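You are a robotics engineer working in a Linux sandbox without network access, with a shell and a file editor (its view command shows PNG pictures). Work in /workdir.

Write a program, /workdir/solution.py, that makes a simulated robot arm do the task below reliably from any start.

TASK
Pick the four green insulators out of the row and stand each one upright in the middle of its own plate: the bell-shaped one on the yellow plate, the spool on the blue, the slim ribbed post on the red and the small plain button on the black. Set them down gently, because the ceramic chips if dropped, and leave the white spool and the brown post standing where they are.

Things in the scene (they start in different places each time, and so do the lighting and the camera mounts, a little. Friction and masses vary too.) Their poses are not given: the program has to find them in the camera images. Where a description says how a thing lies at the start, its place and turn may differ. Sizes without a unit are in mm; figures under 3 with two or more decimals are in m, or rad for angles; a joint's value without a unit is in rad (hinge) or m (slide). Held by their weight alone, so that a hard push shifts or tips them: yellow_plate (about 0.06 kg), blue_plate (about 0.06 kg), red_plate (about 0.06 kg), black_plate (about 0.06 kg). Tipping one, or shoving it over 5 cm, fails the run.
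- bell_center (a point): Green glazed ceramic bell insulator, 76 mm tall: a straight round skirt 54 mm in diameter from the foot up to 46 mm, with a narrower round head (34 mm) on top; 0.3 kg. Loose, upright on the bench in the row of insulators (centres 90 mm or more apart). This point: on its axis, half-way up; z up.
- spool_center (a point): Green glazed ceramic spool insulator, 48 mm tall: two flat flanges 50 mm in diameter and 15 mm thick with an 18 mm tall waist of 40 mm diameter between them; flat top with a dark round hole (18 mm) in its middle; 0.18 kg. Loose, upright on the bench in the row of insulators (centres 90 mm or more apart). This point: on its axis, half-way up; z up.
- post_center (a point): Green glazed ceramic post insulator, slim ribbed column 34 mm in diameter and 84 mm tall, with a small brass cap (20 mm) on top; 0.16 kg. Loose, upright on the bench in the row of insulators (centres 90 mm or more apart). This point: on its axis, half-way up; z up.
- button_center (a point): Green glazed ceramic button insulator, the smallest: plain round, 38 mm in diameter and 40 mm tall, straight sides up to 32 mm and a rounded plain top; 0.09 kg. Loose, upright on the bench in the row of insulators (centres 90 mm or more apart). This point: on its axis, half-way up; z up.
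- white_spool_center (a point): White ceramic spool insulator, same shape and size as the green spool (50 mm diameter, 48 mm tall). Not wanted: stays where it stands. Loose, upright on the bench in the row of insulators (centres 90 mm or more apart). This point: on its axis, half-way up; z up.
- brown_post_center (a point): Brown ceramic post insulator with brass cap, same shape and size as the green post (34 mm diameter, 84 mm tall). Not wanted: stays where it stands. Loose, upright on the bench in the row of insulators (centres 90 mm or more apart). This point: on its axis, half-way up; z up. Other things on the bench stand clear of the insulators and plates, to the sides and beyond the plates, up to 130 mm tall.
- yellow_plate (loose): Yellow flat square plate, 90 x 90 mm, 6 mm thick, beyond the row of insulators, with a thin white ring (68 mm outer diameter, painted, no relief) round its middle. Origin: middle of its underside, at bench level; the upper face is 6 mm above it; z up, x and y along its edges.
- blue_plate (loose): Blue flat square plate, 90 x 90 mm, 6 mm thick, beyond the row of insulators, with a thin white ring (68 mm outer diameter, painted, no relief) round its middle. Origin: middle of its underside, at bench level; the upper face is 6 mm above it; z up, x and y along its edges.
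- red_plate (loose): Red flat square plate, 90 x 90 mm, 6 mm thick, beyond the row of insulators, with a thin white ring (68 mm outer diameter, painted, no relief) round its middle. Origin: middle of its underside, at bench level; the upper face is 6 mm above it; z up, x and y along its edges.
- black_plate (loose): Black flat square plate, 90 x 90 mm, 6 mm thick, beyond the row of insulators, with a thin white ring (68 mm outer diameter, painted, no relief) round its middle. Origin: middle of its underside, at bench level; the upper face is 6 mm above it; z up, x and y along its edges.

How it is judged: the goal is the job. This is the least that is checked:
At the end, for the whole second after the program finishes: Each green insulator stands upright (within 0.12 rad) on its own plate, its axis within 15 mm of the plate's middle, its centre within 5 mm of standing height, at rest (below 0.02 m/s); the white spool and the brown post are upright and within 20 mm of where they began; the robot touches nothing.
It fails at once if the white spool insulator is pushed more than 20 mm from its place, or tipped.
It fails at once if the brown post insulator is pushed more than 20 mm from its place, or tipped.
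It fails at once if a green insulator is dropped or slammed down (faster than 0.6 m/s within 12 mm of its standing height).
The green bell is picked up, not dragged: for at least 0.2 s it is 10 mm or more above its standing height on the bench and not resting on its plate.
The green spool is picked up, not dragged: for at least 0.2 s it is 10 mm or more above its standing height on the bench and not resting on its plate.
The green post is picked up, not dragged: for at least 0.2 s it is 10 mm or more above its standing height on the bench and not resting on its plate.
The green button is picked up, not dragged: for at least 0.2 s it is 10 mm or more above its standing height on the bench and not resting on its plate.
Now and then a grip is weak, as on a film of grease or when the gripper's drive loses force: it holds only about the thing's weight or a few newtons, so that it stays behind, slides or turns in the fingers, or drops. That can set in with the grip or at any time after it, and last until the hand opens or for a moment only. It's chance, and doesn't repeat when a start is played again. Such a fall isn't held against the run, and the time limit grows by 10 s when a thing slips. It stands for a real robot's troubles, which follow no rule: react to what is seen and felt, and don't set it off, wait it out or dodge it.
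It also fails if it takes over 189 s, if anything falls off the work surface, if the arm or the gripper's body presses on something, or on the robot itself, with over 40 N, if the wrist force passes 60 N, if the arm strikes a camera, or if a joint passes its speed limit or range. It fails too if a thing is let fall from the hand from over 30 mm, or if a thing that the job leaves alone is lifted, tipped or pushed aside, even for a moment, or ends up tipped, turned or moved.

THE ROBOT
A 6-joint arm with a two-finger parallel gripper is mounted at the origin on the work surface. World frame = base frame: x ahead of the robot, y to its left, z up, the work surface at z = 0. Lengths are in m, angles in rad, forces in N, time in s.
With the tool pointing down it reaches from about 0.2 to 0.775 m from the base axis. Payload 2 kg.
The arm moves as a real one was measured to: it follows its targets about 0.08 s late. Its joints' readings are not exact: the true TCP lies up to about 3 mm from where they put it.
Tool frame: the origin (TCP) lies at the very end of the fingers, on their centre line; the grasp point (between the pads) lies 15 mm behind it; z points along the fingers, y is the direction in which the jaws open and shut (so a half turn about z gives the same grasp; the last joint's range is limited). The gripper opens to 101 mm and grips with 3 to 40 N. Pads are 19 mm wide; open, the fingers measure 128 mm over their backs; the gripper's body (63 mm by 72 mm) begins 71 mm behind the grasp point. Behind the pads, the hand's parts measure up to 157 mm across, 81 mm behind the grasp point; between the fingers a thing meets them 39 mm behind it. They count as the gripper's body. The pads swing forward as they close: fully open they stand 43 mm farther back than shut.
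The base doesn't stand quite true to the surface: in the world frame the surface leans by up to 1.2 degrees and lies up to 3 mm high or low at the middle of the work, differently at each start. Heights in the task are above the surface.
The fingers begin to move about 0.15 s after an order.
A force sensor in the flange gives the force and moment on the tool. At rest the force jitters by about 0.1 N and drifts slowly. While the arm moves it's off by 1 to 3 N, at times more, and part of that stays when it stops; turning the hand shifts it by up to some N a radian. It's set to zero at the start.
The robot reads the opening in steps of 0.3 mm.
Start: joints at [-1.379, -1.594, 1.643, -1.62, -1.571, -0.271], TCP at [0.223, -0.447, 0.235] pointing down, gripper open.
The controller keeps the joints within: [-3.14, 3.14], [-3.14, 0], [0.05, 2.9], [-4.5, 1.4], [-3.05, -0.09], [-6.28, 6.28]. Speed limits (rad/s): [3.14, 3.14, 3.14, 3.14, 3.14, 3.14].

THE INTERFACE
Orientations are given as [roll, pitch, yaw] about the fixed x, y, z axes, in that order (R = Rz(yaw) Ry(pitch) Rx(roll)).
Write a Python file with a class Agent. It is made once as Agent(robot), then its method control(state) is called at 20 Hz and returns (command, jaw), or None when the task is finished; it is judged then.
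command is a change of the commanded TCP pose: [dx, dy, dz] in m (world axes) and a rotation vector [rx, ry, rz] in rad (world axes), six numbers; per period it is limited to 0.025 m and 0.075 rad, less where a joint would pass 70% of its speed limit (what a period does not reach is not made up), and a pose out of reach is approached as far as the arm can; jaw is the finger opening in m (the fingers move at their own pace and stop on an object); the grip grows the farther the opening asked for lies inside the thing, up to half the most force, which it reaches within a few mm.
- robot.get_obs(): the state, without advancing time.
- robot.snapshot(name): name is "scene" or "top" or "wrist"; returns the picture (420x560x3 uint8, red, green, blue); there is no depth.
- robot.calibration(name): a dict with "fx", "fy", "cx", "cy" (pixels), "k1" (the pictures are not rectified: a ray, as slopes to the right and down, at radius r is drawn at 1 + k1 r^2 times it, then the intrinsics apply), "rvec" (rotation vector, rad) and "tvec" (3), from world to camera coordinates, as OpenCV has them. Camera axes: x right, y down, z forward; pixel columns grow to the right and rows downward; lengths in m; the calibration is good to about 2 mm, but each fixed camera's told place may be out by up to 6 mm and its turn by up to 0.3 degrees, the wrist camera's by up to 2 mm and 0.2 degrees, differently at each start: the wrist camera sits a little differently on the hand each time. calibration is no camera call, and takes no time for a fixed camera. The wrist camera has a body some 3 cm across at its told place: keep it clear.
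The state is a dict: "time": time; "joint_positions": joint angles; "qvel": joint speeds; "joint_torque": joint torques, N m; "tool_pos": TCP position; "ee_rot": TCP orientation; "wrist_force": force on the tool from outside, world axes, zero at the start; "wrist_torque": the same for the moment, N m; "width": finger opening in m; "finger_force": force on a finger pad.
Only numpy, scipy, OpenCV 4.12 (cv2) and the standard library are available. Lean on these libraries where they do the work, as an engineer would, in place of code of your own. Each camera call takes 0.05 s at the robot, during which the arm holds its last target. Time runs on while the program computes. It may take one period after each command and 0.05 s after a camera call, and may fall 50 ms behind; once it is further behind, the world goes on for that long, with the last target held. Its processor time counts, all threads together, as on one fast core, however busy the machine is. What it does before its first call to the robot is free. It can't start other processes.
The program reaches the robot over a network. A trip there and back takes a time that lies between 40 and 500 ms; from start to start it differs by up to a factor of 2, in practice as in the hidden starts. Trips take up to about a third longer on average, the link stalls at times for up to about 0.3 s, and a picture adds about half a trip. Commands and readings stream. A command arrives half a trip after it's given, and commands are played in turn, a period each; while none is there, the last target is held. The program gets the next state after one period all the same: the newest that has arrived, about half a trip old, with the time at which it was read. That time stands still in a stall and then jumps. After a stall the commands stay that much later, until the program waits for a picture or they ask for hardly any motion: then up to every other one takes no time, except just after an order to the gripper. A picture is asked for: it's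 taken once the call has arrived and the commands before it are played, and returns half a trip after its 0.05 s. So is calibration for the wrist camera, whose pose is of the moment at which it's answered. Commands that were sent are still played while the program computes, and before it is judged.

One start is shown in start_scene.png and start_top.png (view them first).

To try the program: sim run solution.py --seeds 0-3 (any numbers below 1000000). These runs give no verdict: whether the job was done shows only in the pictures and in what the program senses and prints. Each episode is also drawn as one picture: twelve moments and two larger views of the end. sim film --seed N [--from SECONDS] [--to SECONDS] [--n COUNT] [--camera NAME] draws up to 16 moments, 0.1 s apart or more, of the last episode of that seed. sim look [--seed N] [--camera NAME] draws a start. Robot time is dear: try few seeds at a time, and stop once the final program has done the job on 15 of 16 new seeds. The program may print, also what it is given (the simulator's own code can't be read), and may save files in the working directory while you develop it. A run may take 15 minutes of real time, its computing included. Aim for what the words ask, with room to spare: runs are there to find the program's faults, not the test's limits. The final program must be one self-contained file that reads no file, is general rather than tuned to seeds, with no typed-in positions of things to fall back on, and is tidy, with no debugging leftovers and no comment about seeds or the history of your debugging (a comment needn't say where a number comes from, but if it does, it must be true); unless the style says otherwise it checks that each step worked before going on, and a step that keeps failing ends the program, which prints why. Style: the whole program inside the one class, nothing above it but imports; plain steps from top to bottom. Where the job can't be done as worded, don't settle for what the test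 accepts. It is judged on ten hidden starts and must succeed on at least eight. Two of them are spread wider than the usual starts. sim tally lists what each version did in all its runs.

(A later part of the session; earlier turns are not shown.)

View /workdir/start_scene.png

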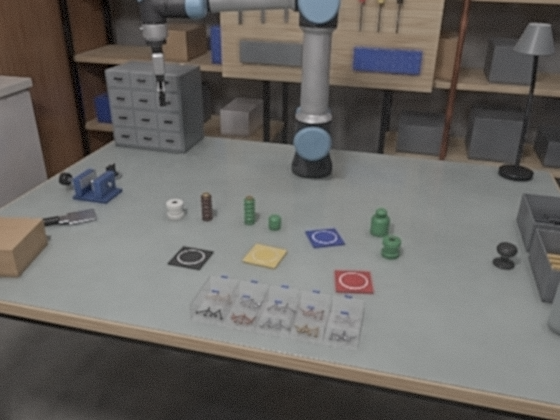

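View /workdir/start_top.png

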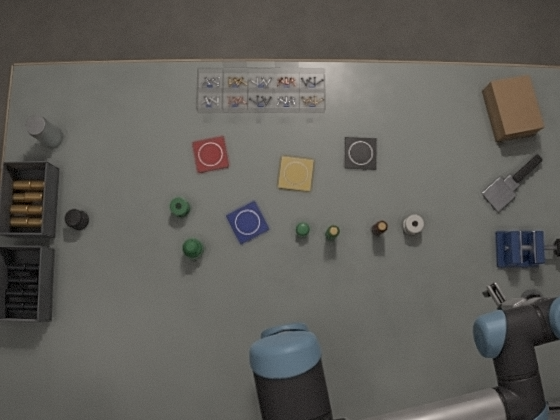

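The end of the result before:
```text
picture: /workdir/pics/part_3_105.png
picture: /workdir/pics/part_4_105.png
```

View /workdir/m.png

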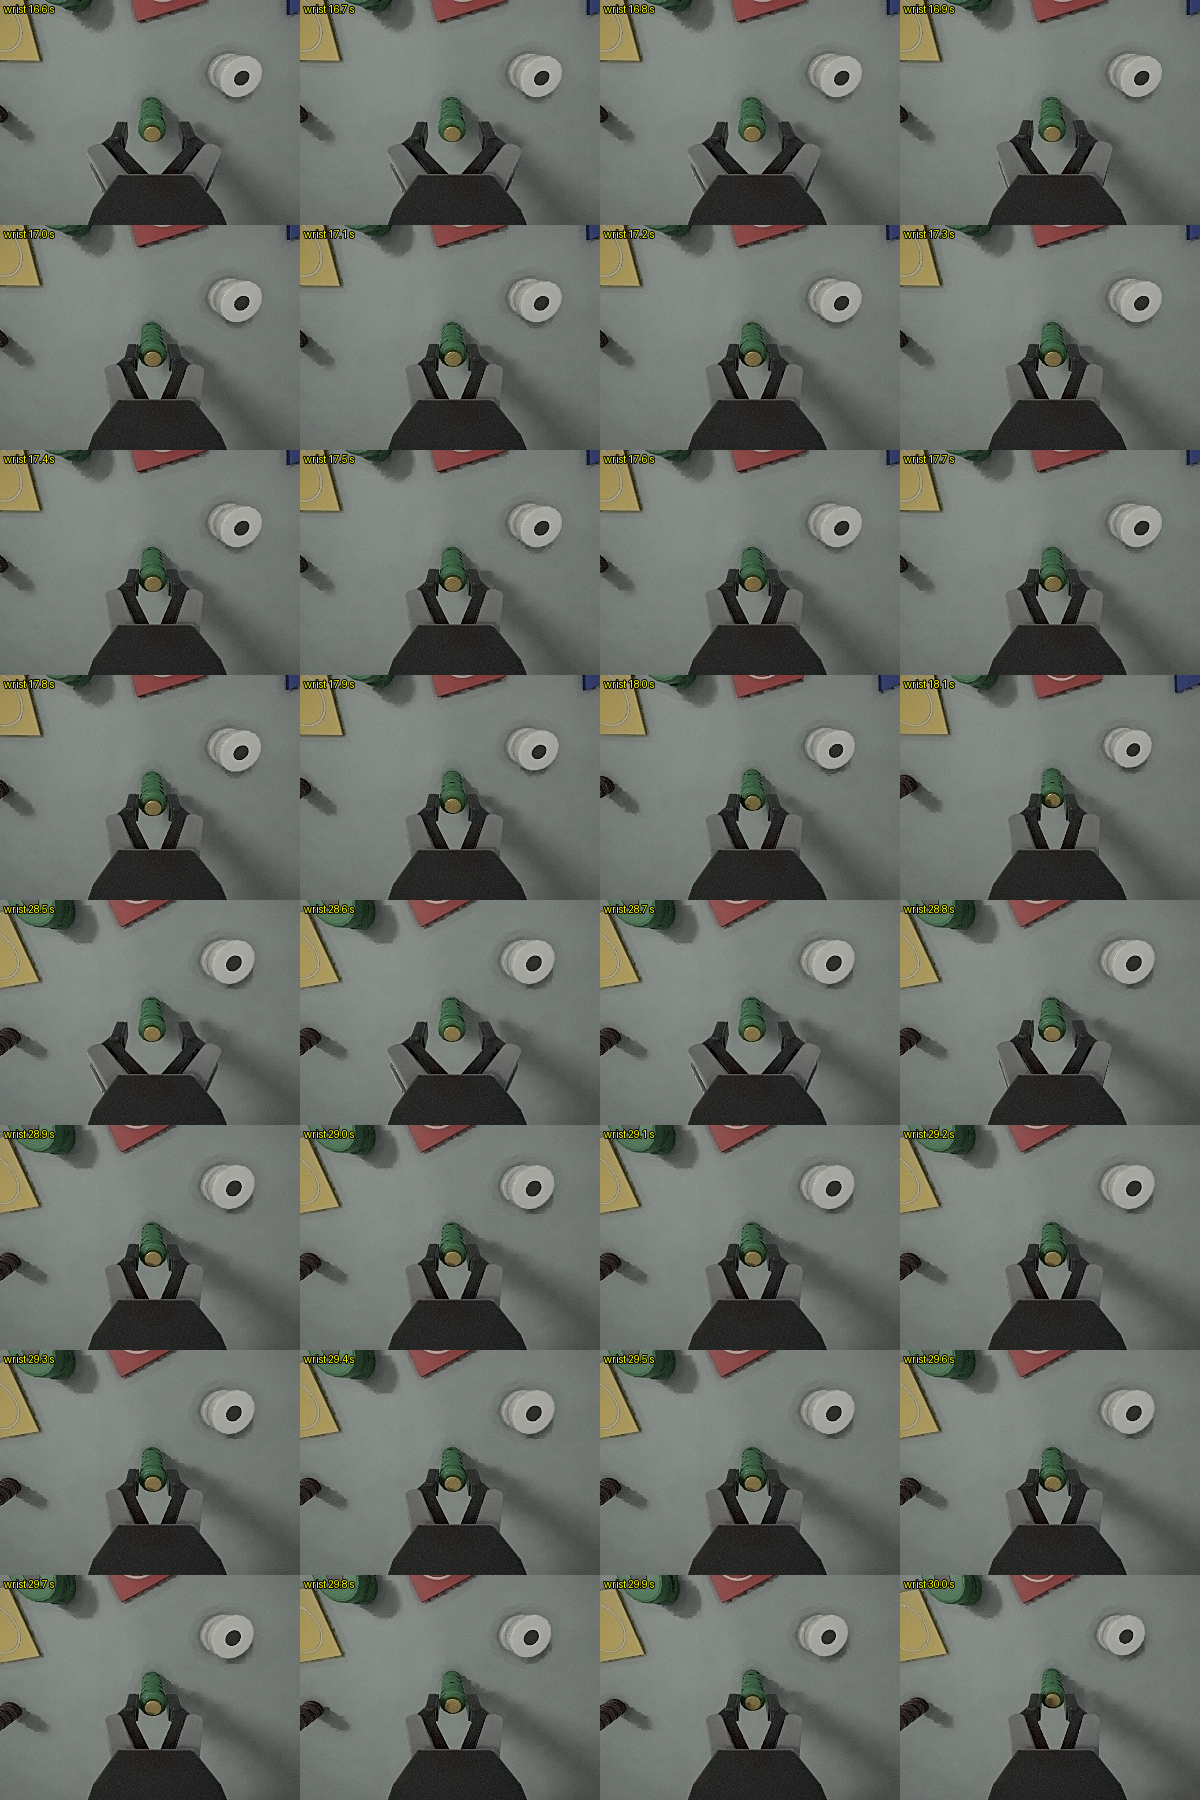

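```bash
cd /workdir; sed -n '1,72p;200,620p' solution.py
```

```bash
cd /workdir; sim run solution.py --seeds 108-111; sim run solution.py --seeds 112-115; sim tally | tail -1
```

```text
import itertools
from types import SimpleNamespace

import cv2
import numpy as np
from scipy import optimize, sparse, spatial
from scipy.sparse import csgraph
from scipy.spatial.transform import Rotation


class Agent:
    """Stands each green insulator on its plate.

    The job is the generator run(), which yields one command per period. Places are in the bench
    frame (z = 0 on the bench), which is the base frame until survey() has measured the bench.
    The hand's attitude is (yaw, pitch); at pitch 0 it points straight down.
    """

    PERIOD = 0.05
    UP = np.array([0.0, 0.0, 1.0])

    PLATE_OF = {"bell": "yellow", "spool": "blue", "post": "red", "button": "black"}
    PLATE_TOP = 0.006
    HEIGHT = {"bell": 0.076, "spool": 0.048, "post": 0.084, "button": 0.040,
              "white spool": 0.048, "brown post": 0.084}
    RADIUS = {"bell": 0.027, "spool": 0.025, "post": 0.017, "button": 0.019,
              "white spool": 0.025, "brown post": 0.017}
    # Circles (height, radius) in mm, from the foot up, whose convex hull is the ceramic body.
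    PROFILE = {"bell": [(0, 27), (46, 27), (70, 17), (76, 10)],
               "spool": [(0, 24), (12, 25), (46, 25), (48, 23)],
               "post": [(0, 17), (15, 17), (72, 17), (78, 13)],
               "button": [(0, 19), (32, 19), (37, 16), (40, 10)],
               "white spool": [(0, 25), (48, 25)],
               "brown post": [(0, 17), (84, 17)]}
    # A standing insulator is held near its top: diameter there, and height of the fingertips.
    GRIP = {"bell": (0.034, 0.056), "spool": (0.050, 0.030),
            "post": (0.034, 0.062), "button": (0.038, 0.019)}
    # Round marks: height, inner and outer radius of the bright band, radius compared, mix of red, green, blue.
    MARK = {"ring": (0.006, 0.0315, 0.034, 0.042, (0.2, 0.2, 0.6)),
            "hole": (0.048, 0.009, 0.030, 0.021, (0.3, 0.6, 0.1)),
            "cap": (0.084, -1.0, 0.010, 0.016, (1, 0, -0.8))}
    MARK_OF = {"yellow": "ring", "blue": "ring", "red": "ring", "black": "ring",
               "white spool": "hole", "brown post": "cap"}

    REACH = 0.775
    SURVEY_HEIGHT = 0.27
    TRAVEL_HEIGHT = 0.14
    CARRY_GAP = 0.026           # under a carried insulator, so that one that slips has not far to fall
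    JAW_ROOM = 0.026            # opening beyond the insulator's diameter
    SQUEEZE = 0.006             # opening asked for inside the insulator
    RIGHTING_PITCH = -0.9       # the hand takes a lying insulator at this pitch and turns a quarter
    TRAVEL_SPEED = 0.35
    CARRY_SPEED = 0.12
    TURN_SPEED = 0.8
    TOUCH_FORCE = 6
    FIRM_GRIP = 8
    TRIES = 6
    TIME_LIMIT = 189

    def __init__(self, robot):
        cv2.setNumThreads(1)
        self.robot = robot
        self.level, self.origin = Rotation.identity(), np.zeros(3)    # bench frame in the base frame
        self.at = {}                                                  # middle of each thing
        self.axis = {name: self.UP for name in self.HEIGHT}           # from foot to top
        self.held = None                                              # middle and axis in the tool frame
        self.last_held = None                                         # the last state with force on the pads
        self.jaw = 0.005                                              # nearly shut, the fingers hide least
        self.steps = self.run()

    def control(self, state):
        self.state = state
        self.say(f"the {name} leans {lean:.2f} rad in the hand")
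        return (yield from self.move_held(name, middle, (yaw, np.clip(pitch - lean, -0.9, 0.9))))

    def set_down(self, name, spot, floor):
        """Lowers the insulator until it is felt to touch the floor. Slowly, for the readings come late."""
        if not (yield from self.move_held(name, [*spot, self.out_of_hand()[0][2]])):
            return False
        middle, axis = self.out_of_hand()
        drop = self.circles(name, middle, axis)[..., 2].min() - floor
        down = self.position - drop * self.UP
        before = np.mean((yield from self.pause(4)))
        stop = lambda: self.grip_lost() or self.force() > before + self.TOUCH_FORCE
        untouched = True
        if drop > 0.003:
            untouched = yield from self.move(down + 0.003 * self.UP, speed=0.006, stop=stop, settle=False)
        if untouched:
            untouched = yield from self.move(down - 0.01 * self.UP, speed=0.003, stop=stop)
        if self.grip_lost():
            return self.note_slip(name)
        if untouched:
            self.say(f"felt no touch under the {name}")
        self.at[name], self.axis[name] = np.append(spot, floor + self.HEIGHT[name] / 2), axis
        return not untouched

    def let_go(self):
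        """Opens the fingers and rises clear."""
        self.held = None
        self.jaw = self.open_jaw
        if not (yield from self.wait_for(lambda: self.state["width"] > self.jaw - 0.008)):
            raise RuntimeError("the gripper does not open")
        height = max(self.position[2], self.TRAVEL_HEIGHT)
        yield from self.move([*self.position[:2], height], speed=0.15, settle=False)

    def note_slip(self, name):
        self.say(f"the {name} slipped out")
        self.at[name] = np.append(self.last_held["tool_pos"][:2], self.HEIGHT[name] / 2)
        return False

    def is_lying(self, name):
        return self.axis[name][2] < 0.7

    def lying_grip_point(self, name):
        """On the axis, where the body has its full diameter."""
        return self.at[name] - (0.010 if name == "bell" else 0.003) * self.axis[name]

    # ---------------------------------------------------------------- finding things

    def find_things(self):
        """Finds all plates and insulators roughly: from above, or from the front if glare hides one."""
        grid = self.grid([0.2, -0.72], [0.86, 0.72], 0.002)
        free = np.linalg.norm(grid, axis=2) < 0.8
        top = self.fixed_view("top")
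        from_front = None
        for name, score in self.likeness(top, grid).items():
            if score[free].max() < 0.6:
                from_front = from_front or self.likeness(self.fixed_view("scene"), grid)
                score = np.maximum(score, from_front[name])
            if score[free].max() < 0.45:
                raise RuntimeError(f"cannot find the {name} in the pictures")
            place = grid[free][score[free].argmax()]
            free &= np.linalg.norm(grid - place, axis=2) > 0.05
            self.at[name] = np.append(place, self.HEIGHT.get(name, self.PLATE_TOP) / 2)
        self.clutter = spatial.KDTree(self.find_clutter(top, grid))

    def likeness(self, view, grid):
        """For each thing, the plainest first, how much each place of the grid looks like it (up to 1)."""
        step = grid[1, 0, 0] - grid[0, 0, 0]
        blur = lambda image, size: cv2.GaussianBlur(image, (0, 0), size / step)
        share = lambda value, full: np.clip(value / full, 0, 1)
        score = {}

        ring = self.match_mark(view, grid, "ring")
        r, g, b = cv2.split(blur(self.plan_view(view, grid, self.PLATE_TOP), 0.022))
        score["red"] = (ring + share(r - np.maximum(g, b), 35)) / 2
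        score["blue"] = (ring + share(b - np.maximum(r, g), 25)) / 2
        score["yellow"] = 0.3 * ring + 0.7 * share(g - b - np.abs(r - g), 20)
        score["black"] = ring

        plan = self.plan_view(view, grid, self.HEIGHT["post"])
        r, g, b = cv2.split(blur(plan, 0.003))
        cap = (self.match_mark(view, grid, "cap") + share(r - b - 10, 25)) / 2
        r, g, b = cv2.split(blur(plan, 0.014))
        score["post"] = cap + np.clip((g - r) / 30, -0.4, 0.1)
        score["brown post"] = cap

        hole = self.match_mark(view, grid, "hole")
        r, g, b = cv2.split(self.plan_view(view, grid, self.HEIGHT["spool"]))
        dip = lambda image: blur(image, 0.012) - blur(image, 0.002)
        green = g - np.maximum(r, b)
        score["spool"] = share(blur(green, 0.012), 8) * (hole + share(dip(green), 6)) / 2
        score["white spool"] = hole ** 3 * share(dip(g), 35)

        green = np.float32(self.green_mask(self.plan_view(view, grid, 0.035)))
        for name in ("bell", "button"):
            score[name] = 1.4 * blur(green, 0.7 * self.RADIUS[name])
        return score

    def find_clutter(self, view, grid):
        """Points on sharp edges to the sides of the work and beyond it: the other things on the bench."""
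        grey = cv2.cvtColor(self.plan_view(view, grid, 0.03), cv2.COLOR_RGB2GRAY)
        points = grid[cv2.Canny(cv2.GaussianBlur(np.uint8(grey), (0, 0), 1), 45, 70) > 0]
        things = np.array(list(self.at.values()))[:, :2]
        apart = np.linalg.norm(points[:, None] - things, axis=2).min(axis=1) > 0.085
        outside = (np.abs(points[:, 1] - things[:, 1].mean()) > 0.25) | (points[:, 0] > things[:, 0].max())
        return points[apart & outside]

    def survey(self):
        """Takes wrist pictures along the row, to triangulate the things and the bench under them."""
        places = np.array(list(self.at.values()))
        sightings = []
        for y in np.linspace(places[:, 1].min() + 0.08, places[:, 1].max() - 0.08, 4):
            farthest = places[np.abs(places[:, 1] - y) < 0.3, 0].max(initial=0.43)
            sightings += yield from self.sight_all([farthest - 0.08, y])
        for name, place in self.at.items():
            for aside in (0.1, -0.1, None):
                if any(seen == name for seen, _, _ in sightings):
                    break
                if aside is None:
                    raise RuntimeError(f"the wrist camera does not see the {name} where the fixed ones did")
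                sightings += yield from self.sight_all(place[:2] + [0, aside])
        self.fit_bench(sightings)

    def sight_all(self, place):
        """Looks from above a place. Returns (name, camera, point) for each thing seen."""
        yield from self.move([*self.in_reach(place, 0.68), self.SURVEY_HEIGHT], (0, 0))
        view = yield from self.look()
        points = {name: self.sight(view, name) for name in self.at}
        return [(name, view.eye, point) for name, point in points.items() if point is not None]

    def fit_bench(self, sightings):
        """Fits the bench plane, the things on it and the top camera's offset to the lines of sight."""
        names = list(self.at)
        if len(sightings) < len(names) + 4:
            raise RuntimeError("too few things seen twice to measure the bench")
        which, eye, point = map(np.array, zip(*[(names.index(name), eye, point) for name, eye, point in sightings]))
        slope = (point - eye)[:, :2] / (point - eye)[:, 2:]
        rough = np.array([self.at[name][:2] for name in names])
        middle = rough.mean(axis=0)
        unpack = lambda p: (p[0], p[1:3], p[3:5], p[5:].reshape(-1, 2))

        def misfit(p):
            height, lean, offset, places = unpack(p)
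            z = height + (places[which] - middle) @ lean + point[:, 2]
            seen = eye[:, :2] + slope * (z - eye[:, 2])[:, None]
            return np.r_[(seen - places[which]).ravel() / 0.001, (places - rough - offset).ravel() / 0.01, lean / 0.02]

        fit = optimize.least_squares(misfit, np.r_[np.zeros(5), rough.ravel()], loss="soft_l1", x_scale=0.01)
        height, lean, offset, places = unpack(fit.x)
        if abs(height) > 0.012 or np.linalg.norm(lean) > 0.04:
            raise RuntimeError("the pictures do not agree on where the bench is")
        self.level = Rotation.from_rotvec([lean[1], -lean[0], 0])
        self.origin = (height - middle @ lean) * self.UP
        self.position = self.to_bench(*self.target)[0]
        self.clutter = spatial.KDTree(self.clutter.data + offset)
        for name, place in zip(names, places):
            self.at[name][:2] = place

    def sight(self, view, name):
        """A point of known height on the thing's axis as one view has it, or None."""
        if name in self.MARK_OF:
            return self.find_mark(view, name, 0.04)
        outline = self.outline(view, name, self.at[name], self.UP, within=0.05)
        if outline is None or len(outline.reach) < 36:
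            return None
        fit = self.fit_pose(name, [outline], self.at[name], self.UP, [1, 1, 0, 0, 0])
        return fit.middle if fit.error < 0.002 else None

    def hover(self, name, aside=0.0):
        """Looks at the insulator's place from above, or from a little to one side."""
        self.jaw = self.GRIP[name][0] + self.JAW_ROOM
        yaw = self.best_yaw(name, self.at[name])
        place = self.at[name][:2] + aside * np.array([-np.sin(yaw), np.cos(yaw)])
        yield from self.move([*self.in_reach(place, self.REACH), self.TRAVEL_HEIGHT], (yaw, 0))
        return (yield from self.look())

    def confirm_standing(self, name):
        """Measures an insulator that should be standing at a known place. False if it is not."""
        view = yield from self.hover(name)
        outline = self.outline(view, name, self.at[name], self.UP)
        if outline is None or len(outline.reach) < 24:
            return False
        fit = self.fit_pose(name, [outline], self.at[name], self.UP, [1, 1, 0, 0, 0])
        if fit.error > 0.0015 or np.linalg.norm(fit.middle - self.at[name]) > 0.01:
            return False
        self.at[name], self.axis[name] = fit.middle, self.UP
        self.see_plate(name, view)
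        return True

    def search(self, name):
        """Finds where and how an insulator has come to rest, from three sides."""
        for _ in range(4):
            view = yield from self.hover(name)
            outline = self.outline(view, name, self.at[name], self.UP)
            if outline is None:
                yield from self.search_from_top(name)
                continue
            shift = np.linalg.norm((outline.middle - self.at[name])[:2])
            self.at[name] = outline.middle
            if shift > 0.06:
                continue
            views = [view, (yield from self.hover(name, 0.1)), (yield from self.hover(name, -0.1))]
            fit = self.fit_resting(name, views)
            if fit is not None:
                self.at[name], self.axis[name] = fit.middle, fit.axis
                for view in views:
                    self.see_plate(name, view)
                if not 0.22 < np.linalg.norm(fit.middle[:2]) < self.REACH:
                    raise RuntimeError(f"the {name} is out of reach")
                return
        raise RuntimeError(f"cannot make out the {name}")

    def search_from_top(self, name):
        """Moves the arm out of the top camera's way and looks for a stray green patch."""
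        yield from self.move([*self.position[:2], self.parking[0][2]], settle=False)
        yield from self.move(*self.parking)
        outline = self.outline(self.fixed_view("top"), name, self.at[name], self.UP, within=0.6)
        if outline is None:
            raise RuntimeError(f"the {name} is nowhere to be seen")
        self.at[name] = outline.middle

    def fit_resting(self, name, views):
        """The standing or lying pose that explains the views best, or None if none does."""
        outlines = [self.outline(view, name, self.at[name], self.UP) for view in views]
        outlines = [outline for outline in outlines if outline is not None]
        if len(outlines) < 2:
            return None
        place = self.at[name][:2]
        gaps = [np.linalg.norm(place - self.at[plate][:2]) for plate in self.PLATE_OF.values()]
        floor = np.interp(min(gaps), [0.045, 0.075], [self.PLATE_TOP, 0])
        guesses = [(self.HEIGHT[name] / 2, self.UP, [1, 1, 0.002, 0.1, 0.1])]
        for angle in np.arange(6) * np.pi / 3:
            guesses.append((self.RADIUS[name], np.array([np.cos(angle), np.sin(angle), 0]), [1, 1, 0.002, 0.05, 9]))
        fits = [self.fit_pose(name, outlines, np.append(place, floor + z), axis, spread) for z, axis, spread in guesses]
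        fits = [fit for fit, (_, axis, _) in zip(fits, guesses) if abs(fit.axis[2] - axis[2]) < 0.3]
        if not fits:
            return None
        best = min(fits, key=lambda fit: fit.error + 0.001 * self.top_mismatch(name, views, fit))
        return best if best.error < 0.0018 else None

    def top_mismatch(self, name, views, fit):
        """From 0 to 1: how much the post's cap or the spool's hole is missing from a pose's top end."""
        if name not in ("post", "spool"):
            return 0.0
        top = fit.middle + (self.HEIGHT[name] / 2 - 0.001) * fit.axis
        shown = [0.0]
        for view in views:
            r, g, b = cv2.split(cv2.getRectSubPix(view.image, (9, 9), tuple(map(float, self.project(view, top)))))
            if name == "post":
                shown.append(6 * np.mean((r > g) & (g > 1.15 * b)))
            elif (view.eye - top) @ fit.axis > 0.25 * np.linalg.norm(view.eye - top):
                shown.append(3 * np.mean(g < 1.15 * np.maximum(r, b)))
        return 1 - min(max(shown), 1)

    def see_in_hand(self, name, view):
        """Updates self.held: an insulator can slide and turn between the pads."""
        middle, axis = self.out_of_hand()
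        outline = self.outline(view, name, middle, axis, within=0.04)
        if outline is None:
            return
        fit = self.fit_pose(name, [outline], middle, axis, [0.001, 0.001, 0.01, 0.1, 0.1])
        if fit.error < 0.001:
            self.held = self.in_hand(fit.middle, fit.axis)

    def see_plate(self, name, view):
        """Measures the insulator's plate again if its ring shows: a fall may have shifted it."""
        plate = self.PLATE_OF[name]
        if np.linalg.norm((self.at[plate] - self.at[name])[:2]) < 0.1:
            middle = self.find_mark(view, plate, 0.025)
            if middle is not None:
                self.at[plate][:2] = middle[:2]

    # ---------------------------------------------------------------- pictures

    def calibrate(self):
        """Notes the start pose, and where the wrist camera sits on the hand."""
        self.take_up_pose()
        self.parking = self.position, self.attitude
        position, turn = self.measured_pose()
        self.wrist = self.robot.calibration("wrist")
        eye, facing = self.camera_pose(self.wrist)
        self.wrist_eye, self.wrist_facing = turn.inv().apply(eye - position), turn.inv() * facing

    @staticmethod
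    def camera_pose(calibration):
        facing = Rotation.from_rotvec(calibration["rvec"]).inv()
        return -facing.apply(calibration["tvec"]), facing

    def take_picture(self, camera, told, eye, facing):
        lens = np.array([[told["fx"], 0, told["cx"]], [0, told["fy"], told["cy"]], [0, 0, 1]])
        image = np.float32(cv2.undistort(self.robot.snapshot(camera), lens, np.array([told["k1"], 0, 0, 0])))
        hidden = np.ones(image.shape[:2], np.uint8)
        hidden[2:-2, 2:-2] = 0
        return SimpleNamespace(image=image, green=self.green_mask(image), hidden=hidden, eye=eye,
                               focal=told["fx"], matrix=lens @ facing.inv().as_matrix())

    def fixed_view(self, camera):
        told = self.robot.calibration(camera)
        return self.take_picture(camera, told, *self.to_bench(*self.camera_pose(told)))

    def look(self):
        """A wrist picture from the arm at rest, with the hand's own parts marked as hidden."""
        position, turn = self.measured_pose()
        view = self.take_picture("wrist", self.wrist, position + turn.apply(self.wrist_eye), turn * self.wrist_facing)
        half, back = self.state["width"] / 2, self.pad_retreat(self.state["width"])
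        for side in (-1, 1):
            pad = [(-0.01, 0.01), (side * half, side * (half + 0.014)), (-back, -back - 0.04)]
            link = [(-0.013, 0.013), (side * half, side * (half + 0.028)), (-back - 0.04, -0.11)]
            body = [(-0.02, 0.02), (0, side * 0.04), (-0.098, -0.15)]
            for box in (pad, link, body):
                self.paint(view.hidden, view, position + turn.apply(list(itertools.product(*box))))
        yield from self.pause(1)
        return view

    @staticmethod
    def project(view, points):
        rays = (points - view.eye) @ view.matrix.T
        return rays[..., :2] / np.maximum(rays[..., 2:], 0.01)

    def paint(self, mask, view, points):
        """Fills the convex outline of the points in the mask."""
        cv2.fillConvexPoly(mask, cv2.convexHull(np.int32(self.project(view, points).reshape(-1, 2).round())), 1)

    def covered(self, view, name):
        """The parts of a view that are taken up by the hand and by the insulators other than this one."""
        others = np.zeros_like(view.hidden)
        for other in self.HEIGHT:
            if other != name and other in self.at:
                self.paint(others, view, self.circles(other, self.at[other], self.axis[other]))
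        return view.hidden | cv2.dilate(others, np.ones((9, 9), np.uint8))

    @staticmethod
    def grid(low, high, step):
        return np.dstack(np.meshgrid(np.arange(low[0], high[0], step), np.arange(low[1], high[1], step), indexing="ij"))

    def plan_view(self, view, grid, height, image=None):
        """The picture, or a mask of it, redrawn on a grid of places at one height."""
        pixels = np.float32(self.project(view, np.dstack([grid, np.full(grid.shape[:2], height)])))
        return cv2.remap(view.image if image is None else image, pixels, None, cv2.INTER_LINEAR,
                         borderMode=cv2.BORDER_REPLICATE)

    @staticmethod
    def green_mask(image):
        """Pixels of green hue that are more colourful than the bench."""
        r, g, b = cv2.split(cv2.GaussianBlur(image, (0, 0), 0.7))
        colour = (g - np.minimum(r, b)) / (g + 20)
        return np.uint8((g > np.maximum(r, b)) & (colour > np.median(colour) + 0.075))

    def match_mark(self, view, grid, mark, in_sight=1):
        """How well a round mark fits at each place of the grid, from -1 to 1."""
        height, inner, outer, extent, mix = self.MARK[mark]
        step = grid[1, 0, 0] - grid[0, 0, 0]
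        n = int(extent / step)
        radius = step * np.hypot(*np.mgrid[-n:n + 1, -n:n + 1])
        band = np.clip((radius - inner) / step + 0.5, 0, 1) * np.clip((outer - radius) / step + 0.5, 0, 1)
        band = cv2.GaussianBlur(np.float32(band), (0, 0), 0.8)
        plan = self.plan_view(view, grid, height) @ np.float32(mix)
        if mark == "ring":    # a thin line: leave out the broad shades of glare and shadow
            plan, band = (image - cv2.GaussianBlur(image, (0, 0), 0.004 / step) for image in (plan, band))
            checker = np.indices(plan.shape).sum(axis=0) % 2    # a blank patch would have no defined score
            plan = np.float32(plan * in_sight + 0.1 * checker)
        score = cv2.matchTemplate(plan, band, cv2.TM_CCOEFF_NORMED, mask=np.float32(radius <= extent))
        return np.pad(np.where(np.abs(score) <= 1, score, 0), n)

    def find_mark(self, view, name, within):
        """The middle of a thing's mark, looked for near its known place, or None."""
        mark = self.MARK_OF[name]
        height, _, outer, extent, _ = self.MARK[mark]
        grid = self.grid(self.at[name][:2] - within - extent, self.at[name][:2] + within + extent, 0.001)
        in_sight = self.plan_view(view, grid, height, self.covered(view, name)) == 0
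        score = self.match_mark(view, grid, mark, in_sight)
        around = np.linalg.norm(grid - grid[np.unravel_index(score.argmax(), score.shape)], axis=2)
        shown = in_sight[np.abs(around - min(outer, extent)) < 0.002].mean()
        least_score, least_shown = (0.4, 0.45) if mark == "ring" else (0.8, 0.9)
        if score.max() < least_score or shown < least_shown:
            return None
        weight = np.clip(score - 0.8 * score.max(), 0, None) * (around < 0.005)
        return np.append(np.average(grid.reshape(-1, 2), axis=0, weights=weight.ravel()), height)

    def circles(self, name, middle, axis):
        """The circles of an insulator's profile, as points in space."""
        side = np.cross(axis, [1, 0, 0] if abs(axis[0]) < 0.9 else [0, 1, 0])
        side /= np.linalg.norm(side)
        angles = np.linspace(0, 2 * np.pi, 40, endpoint=False)
        circle = np.outer(np.cos(angles), side) + np.outer(np.sin(angles), np.cross(axis, side))
        foot = middle - self.HEIGHT[name] / 2 * axis
        return np.array([foot + (z * axis + r * circle) / 1000 for z, r in self.PROFILE[name]])

    def outline(self, view, name, middle, axis, within=0.25):
        """How far the green patch nearest a guess reaches, in the directions where it is in plain sight."""
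        covered = self.covered(view, name)
        square = np.ones((3, 3), np.uint8)
        green = cv2.morphologyEx(view.green & (1 - covered), cv2.MORPH_CLOSE, square)
        _, labels, stats, centres = cv2.connectedComponentsWithStats(cv2.morphologyEx(green, cv2.MORPH_OPEN, square))
        scale = np.linalg.norm(middle - view.eye) / view.focal
        distance = np.linalg.norm(centres - self.project(view, middle), axis=1) * scale
        distance[stats[:, cv2.CC_STAT_AREA] * scale ** 2 < 0.02 ** 2] = np.inf
        distance[0] = np.inf
        label = distance.argmin()
        if distance[label] > within:
            return None

        corners = cv2.convexHull(cv2.findNonZero(np.uint8(labels == label)))[:, 0]
        angles = np.linspace(0, 2 * np.pi, 48, endpoint=False)
        directions = np.c_[np.cos(angles), np.sin(angles)]
        outermost = corners[(corners @ directions.T).argmax(axis=0)]
        clear = cv2.dilate(covered, square)[outermost[:, 1], outermost[:, 0]] == 0
        if clear.sum() < 12:
            return None
        ray = np.linalg.solve(view.matrix, [*centres[label], 1])
        return SimpleNamespace(view=view, scale=scale, directions=directions[clear],
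                               reach=(outermost * directions).sum(axis=1)[clear],
                               middle=view.eye + ray * (middle[2] - view.eye[2]) / ray[2])

    def fit_pose(self, name, outlines, middle, axis, spread):
        """Fits an insulator to outlines, from a guess.

        spread tells how far the guess may be out: along x, y and z, and in its axis, sideways in two
        directions (for a lying insulator, up and round). Zero holds that part fixed.
        """
        spread = np.append(spread, 1.0)    # the last unknown: how many pixels the green falls short all round
        free = spread > 0
```

```text
seed 108: ran (98.06 s, 0.69 s of it while the program computed)
  peaks (forces smoothed over 0.04 s; joint_speed as a share of its limit): {'wrist_N': 14.52, 'joint_speed': 0.28}
  printed:
    [ 30.1 s] the bell stands 0.9 mm from the middle of the yellow plate
    [ 48.3 s] the button stands 0.9 mm from the middle of the black plate
    [ 68.3 s] the post stands 1.6 mm from the middle of the red plate
    [ 90.1 s] the spool stands 0.5 mm from the middle of the blue plate
    [ 92.7 s] the post stands 1.5 mm from the middle of the red plate
    [ 94.8 s] the button stands 0.9 mm from the middle of the black plate
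    [ 96.5 s] the bell stands 1.0 mm from the middle of the yellow plate
    [ 96.5 s] all four insulators stand on their plates
seed 109: ran (111.08 s, 0.67 s of it while the program computed)
  peaks (forces smoothed over 0.04 s; joint_speed as a share of its limit): {'wrist_N': 18.43, 'joint_speed': 0.27}
  printed:
    [ 32.1 s] the post stands 1.6 mm from the middle of the red plate
    [ 57.7 s] the button stands 1.8 mm from the middle of the black plate
    [ 78.8 s] the bell stands 0.7 mm from the middle of the yellow plate
    [101.9 s] the spool stands 1.4 mm from the middle of the blue plate
    [104.5 s] the bell stands 0.8 mm from the middle of the yellow plate
    [106.4 s] the button stands 2.0 mm from the middle of the black plate
    [109.4 s] the post stands 1.4 mm from the middle of the red plate
    [109.4 s] all four insulators stand on their plates
seed 110: ran (104.72 s, 0.48 s of it while the program computed)
  peaks (forces smoothed over 0.04 s; joint_speed as a share of its limit): {'wrist_N': 16.99, 'joint_speed': 0.34}
  printed:
    [ 33.0 s] the post stands 1.0 mm from the middle of the red plate
    [ 53.5 s] the spool stands 0.7 mm from the middle of the blue plate
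    [ 74.2 s] the bell stands 0.5 mm from the middle of the yellow plate
    [ 95.5 s] the button stands 1.5 mm from the middle of the black plate
    [ 97.7 s] the bell stands 0.5 mm from the middle of the yellow plate
    [101.0 s] the spool stands 0.8 mm from the middle of the blue plate
    [103.0 s] the post stands 1.5 mm from the middle of the red plate
    [103.0 s] all four insulators stand on their plates
seed 111: ran (111.34 s, 0.52 s of it while the program computed)
  peaks (forces smoothed over 0.04 s; joint_speed as a share of its limit): {'wrist_N': 16.88, 'joint_speed': 0.32}
  printed:
    [ 36.1 s] the bell stands 0.3 mm from the middle of the yellow plate
    [ 57.9 s] the button stands 1.0 mm from the middle of the black plate
    [ 79.2 s] the spool stands 0.2 mm from the middle of the blue plate
    [101.7 s] the post stands 1.4 mm from the middle of the red plate
    [104.8 s] the spool stands 0.2 mm from the middle of the blue plate
    [107.4 s] the button stands 1.1 mm from the middle of the black plate
    [109.7 s] the bell stands 0.4 mm from the middle of the yellow plate
    [109.7 s] all four insulators stand on their plates
seed 108 drawn, picture: /workdir/pics/film_26_108.png
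seed 109 drawn, picture: /workdir/pics/film_26_109.png
seed 110 drawn, picture: /workdir/pics/film_26_110.png
seed 111 drawn, picture: /workdir/pics/film_26_111.png
4 run
seed 112: ran (102.9 s, 0.53 s of it while the program computed)
  peaks (forces smoothed over 0.04 s; joint_speed as a share of its limit): {'wrist_N': 16.14, 'joint_speed': 0.34}
  printed:
    [ 31.7 s] the bell stands 0.5 mm from the middle of the yellow plate
    [ 50.8 s] the button stands 0.9 mm from the middle of the black plate
    [ 73.9 s] the spool stands 0.7 mm from the middle of the blue plate
    [ 94.2 s] the post stands 2.1 mm from the middle of the red plate
    [ 96.1 s] the spool stands 0.6 mm from the middle of the blue plate
    [ 99.2 s] the button stands 0.9 mm from the middle of the black plate
    [101.3 s] the bell stands 0.1 mm from the middle of the yellow plate
    [101.3 s] all four insulators stand on their plates
seed 113: ran (96.29 s, 0.77 s of it while the program computed)
  peaks (forces smoothed over 0.04 s; joint_speed as a share of its limit): {'wrist_N': 16.52, 'joint_speed': 0.32}
  printed:
    [ 26.3 s] the post stands 2.2 mm from the middle of the red plate
    [ 46.7 s] the spool stands 1.0 mm from the middle of the blue plate
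    [ 67.0 s] the bell stands 0.7 mm from the middle of the yellow plate
    [ 87.2 s] the button stands 1.5 mm from the middle of the black plate
    [ 89.9 s] the bell stands 0.4 mm from the middle of the yellow plate
    [ 92.3 s] the spool stands 1.0 mm from the middle of the blue plate
    [ 94.7 s] the post stands 1.4 mm from the middle of the red plate
    [ 94.7 s] all four insulators stand on their plates
seed 114: ran (98.24 s, 0.77 s of it while the program computed)
  peaks (forces smoothed over 0.04 s; joint_speed as a share of its limit): {'wrist_N': 14.27, 'joint_speed': 0.33}
  printed:
    [ 27.6 s] the post stands 1.3 mm from the middle of the red plate
    [ 51.2 s] the spool stands 0.8 mm from the middle of the blue plate
    [ 72.0 s] the button stands 0.7 mm from the middle of the black plate
    [ 89.3 s] the bell stands 0.7 mm from the middle of the yellow plate
    [ 90.8 s] the button stands 0.7 mm from the middle of the black plate
    [ 93.6 s] the spool stands 0.4 mm from the middle of the blue plate
    [ 96.7 s] the post stands 1.7 mm from the middle of the red plate
    [ 96.7 s] all four insulators stand on their plates
seed 115: ran (94.34 s, 0.68 s of it while the program computed)
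  peaks (forces smoothed over 0.04 s; joint_speed as a share of its limit): {'wrist_N': 16.96, 'joint_speed': 0.39}
  printed:
    [ 26.8 s] the post stands 0.9 mm from the middle of the red plate
    [ 48.0 s] the bell stands 1.1 mm from the middle of the yellow plate
    [ 67.2 s] the button stands 0.8 mm from the middle of the black plate
    [ 86.5 s] the spool stands 0.9 mm from the middle of the blue plate
    [ 88.2 s] the button stands 1.1 mm from the middle of the black plate
    [ 90.0 s] the bell stands 1.1 mm from the middle of the yellow plate
    [ 92.7 s] the post stands 0.7 mm from the middle of the red plate
    [ 92.7 s] all four insulators stand on their plates
seed 112 drawn, picture: /workdir/pics/film_30_112.png
seed 113 drawn, picture: /workdir/pics/film_30_113.png
seed 114 drawn, picture: /workdir/pics/film_30_114.png
seed 115 drawn, picture: /workdir/pics/film_30_115.png
4 run
version 10, solution.py as it stands: 16 runs, on seeds 100-115; peak wrist force 24 N, highest fall 0 mm, largest shift of a thing to be left alone 0 mm
```

```bash
cd /workdir; python3 -c "
import cv2,numpy as np,glob
im=[cv2.imread(glob.glob(f'pics/film_*_{s}.png')[0]) for s in range(100,116)]
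t=[np.hstack([cv2.resize(i[450:675,900:1200][60:170,40:280],(480,220),interpolation=cv2.INTER_CUBIC),i[675+70:675+290,170:430]]) for i in im[:8]]
t2=[np.hstack([i[675+90:675+310,660:1140],i[675+70:675+290,170:430]]) for i in im[8:]]
T=t+t2
cv2.imwrite('m.png',np.vstack([np.hstack(T[k:k+2]) for k in range(0,16,2)]))"; grep -n -i -E "dbg|seed|open\(" solution.py; wc -l solution.py
```

View /workdir/m.png

```text
875 solution.py
```

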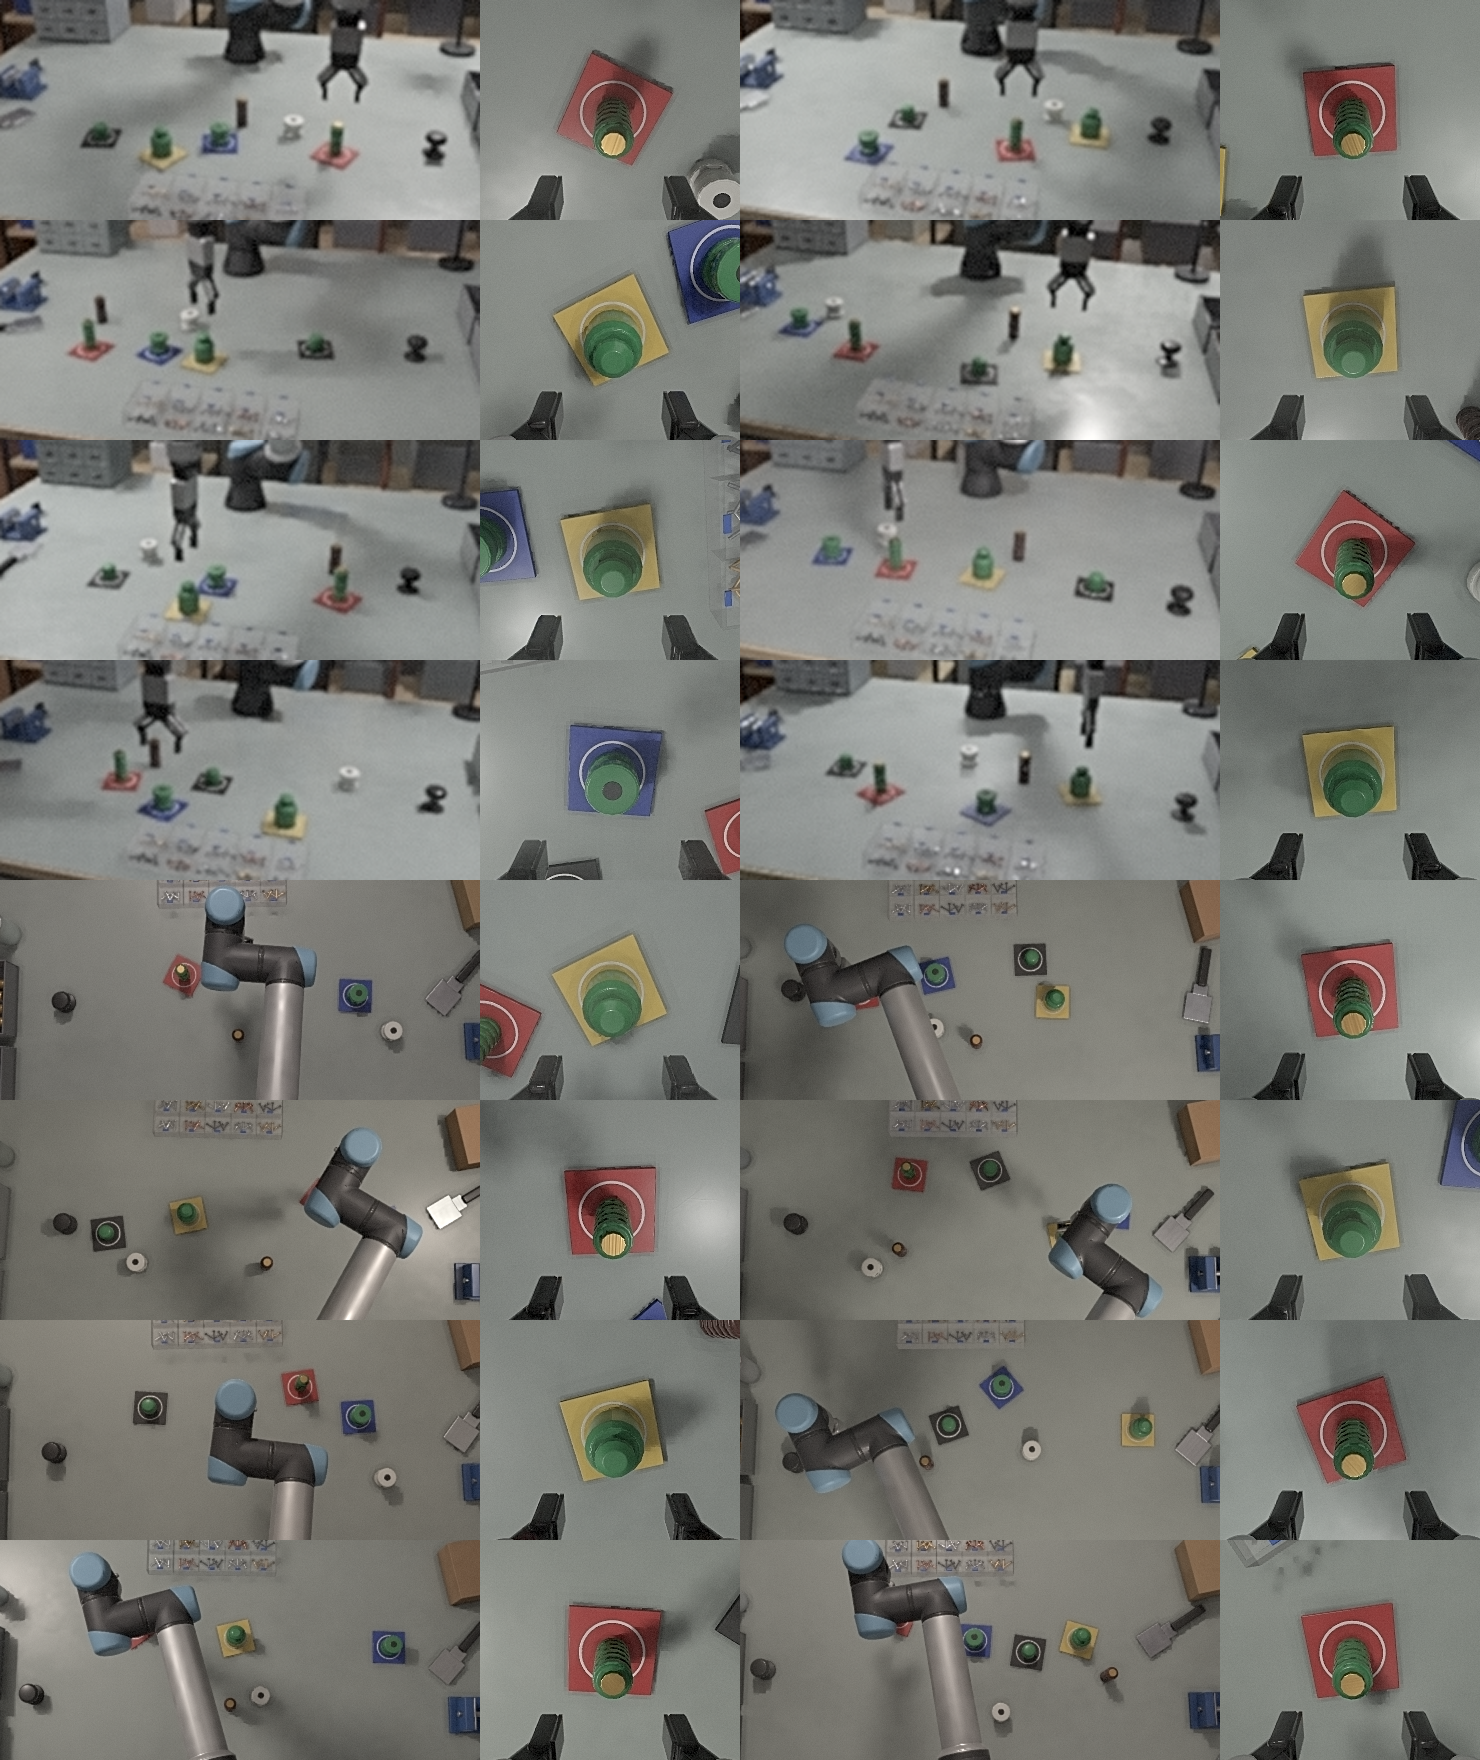

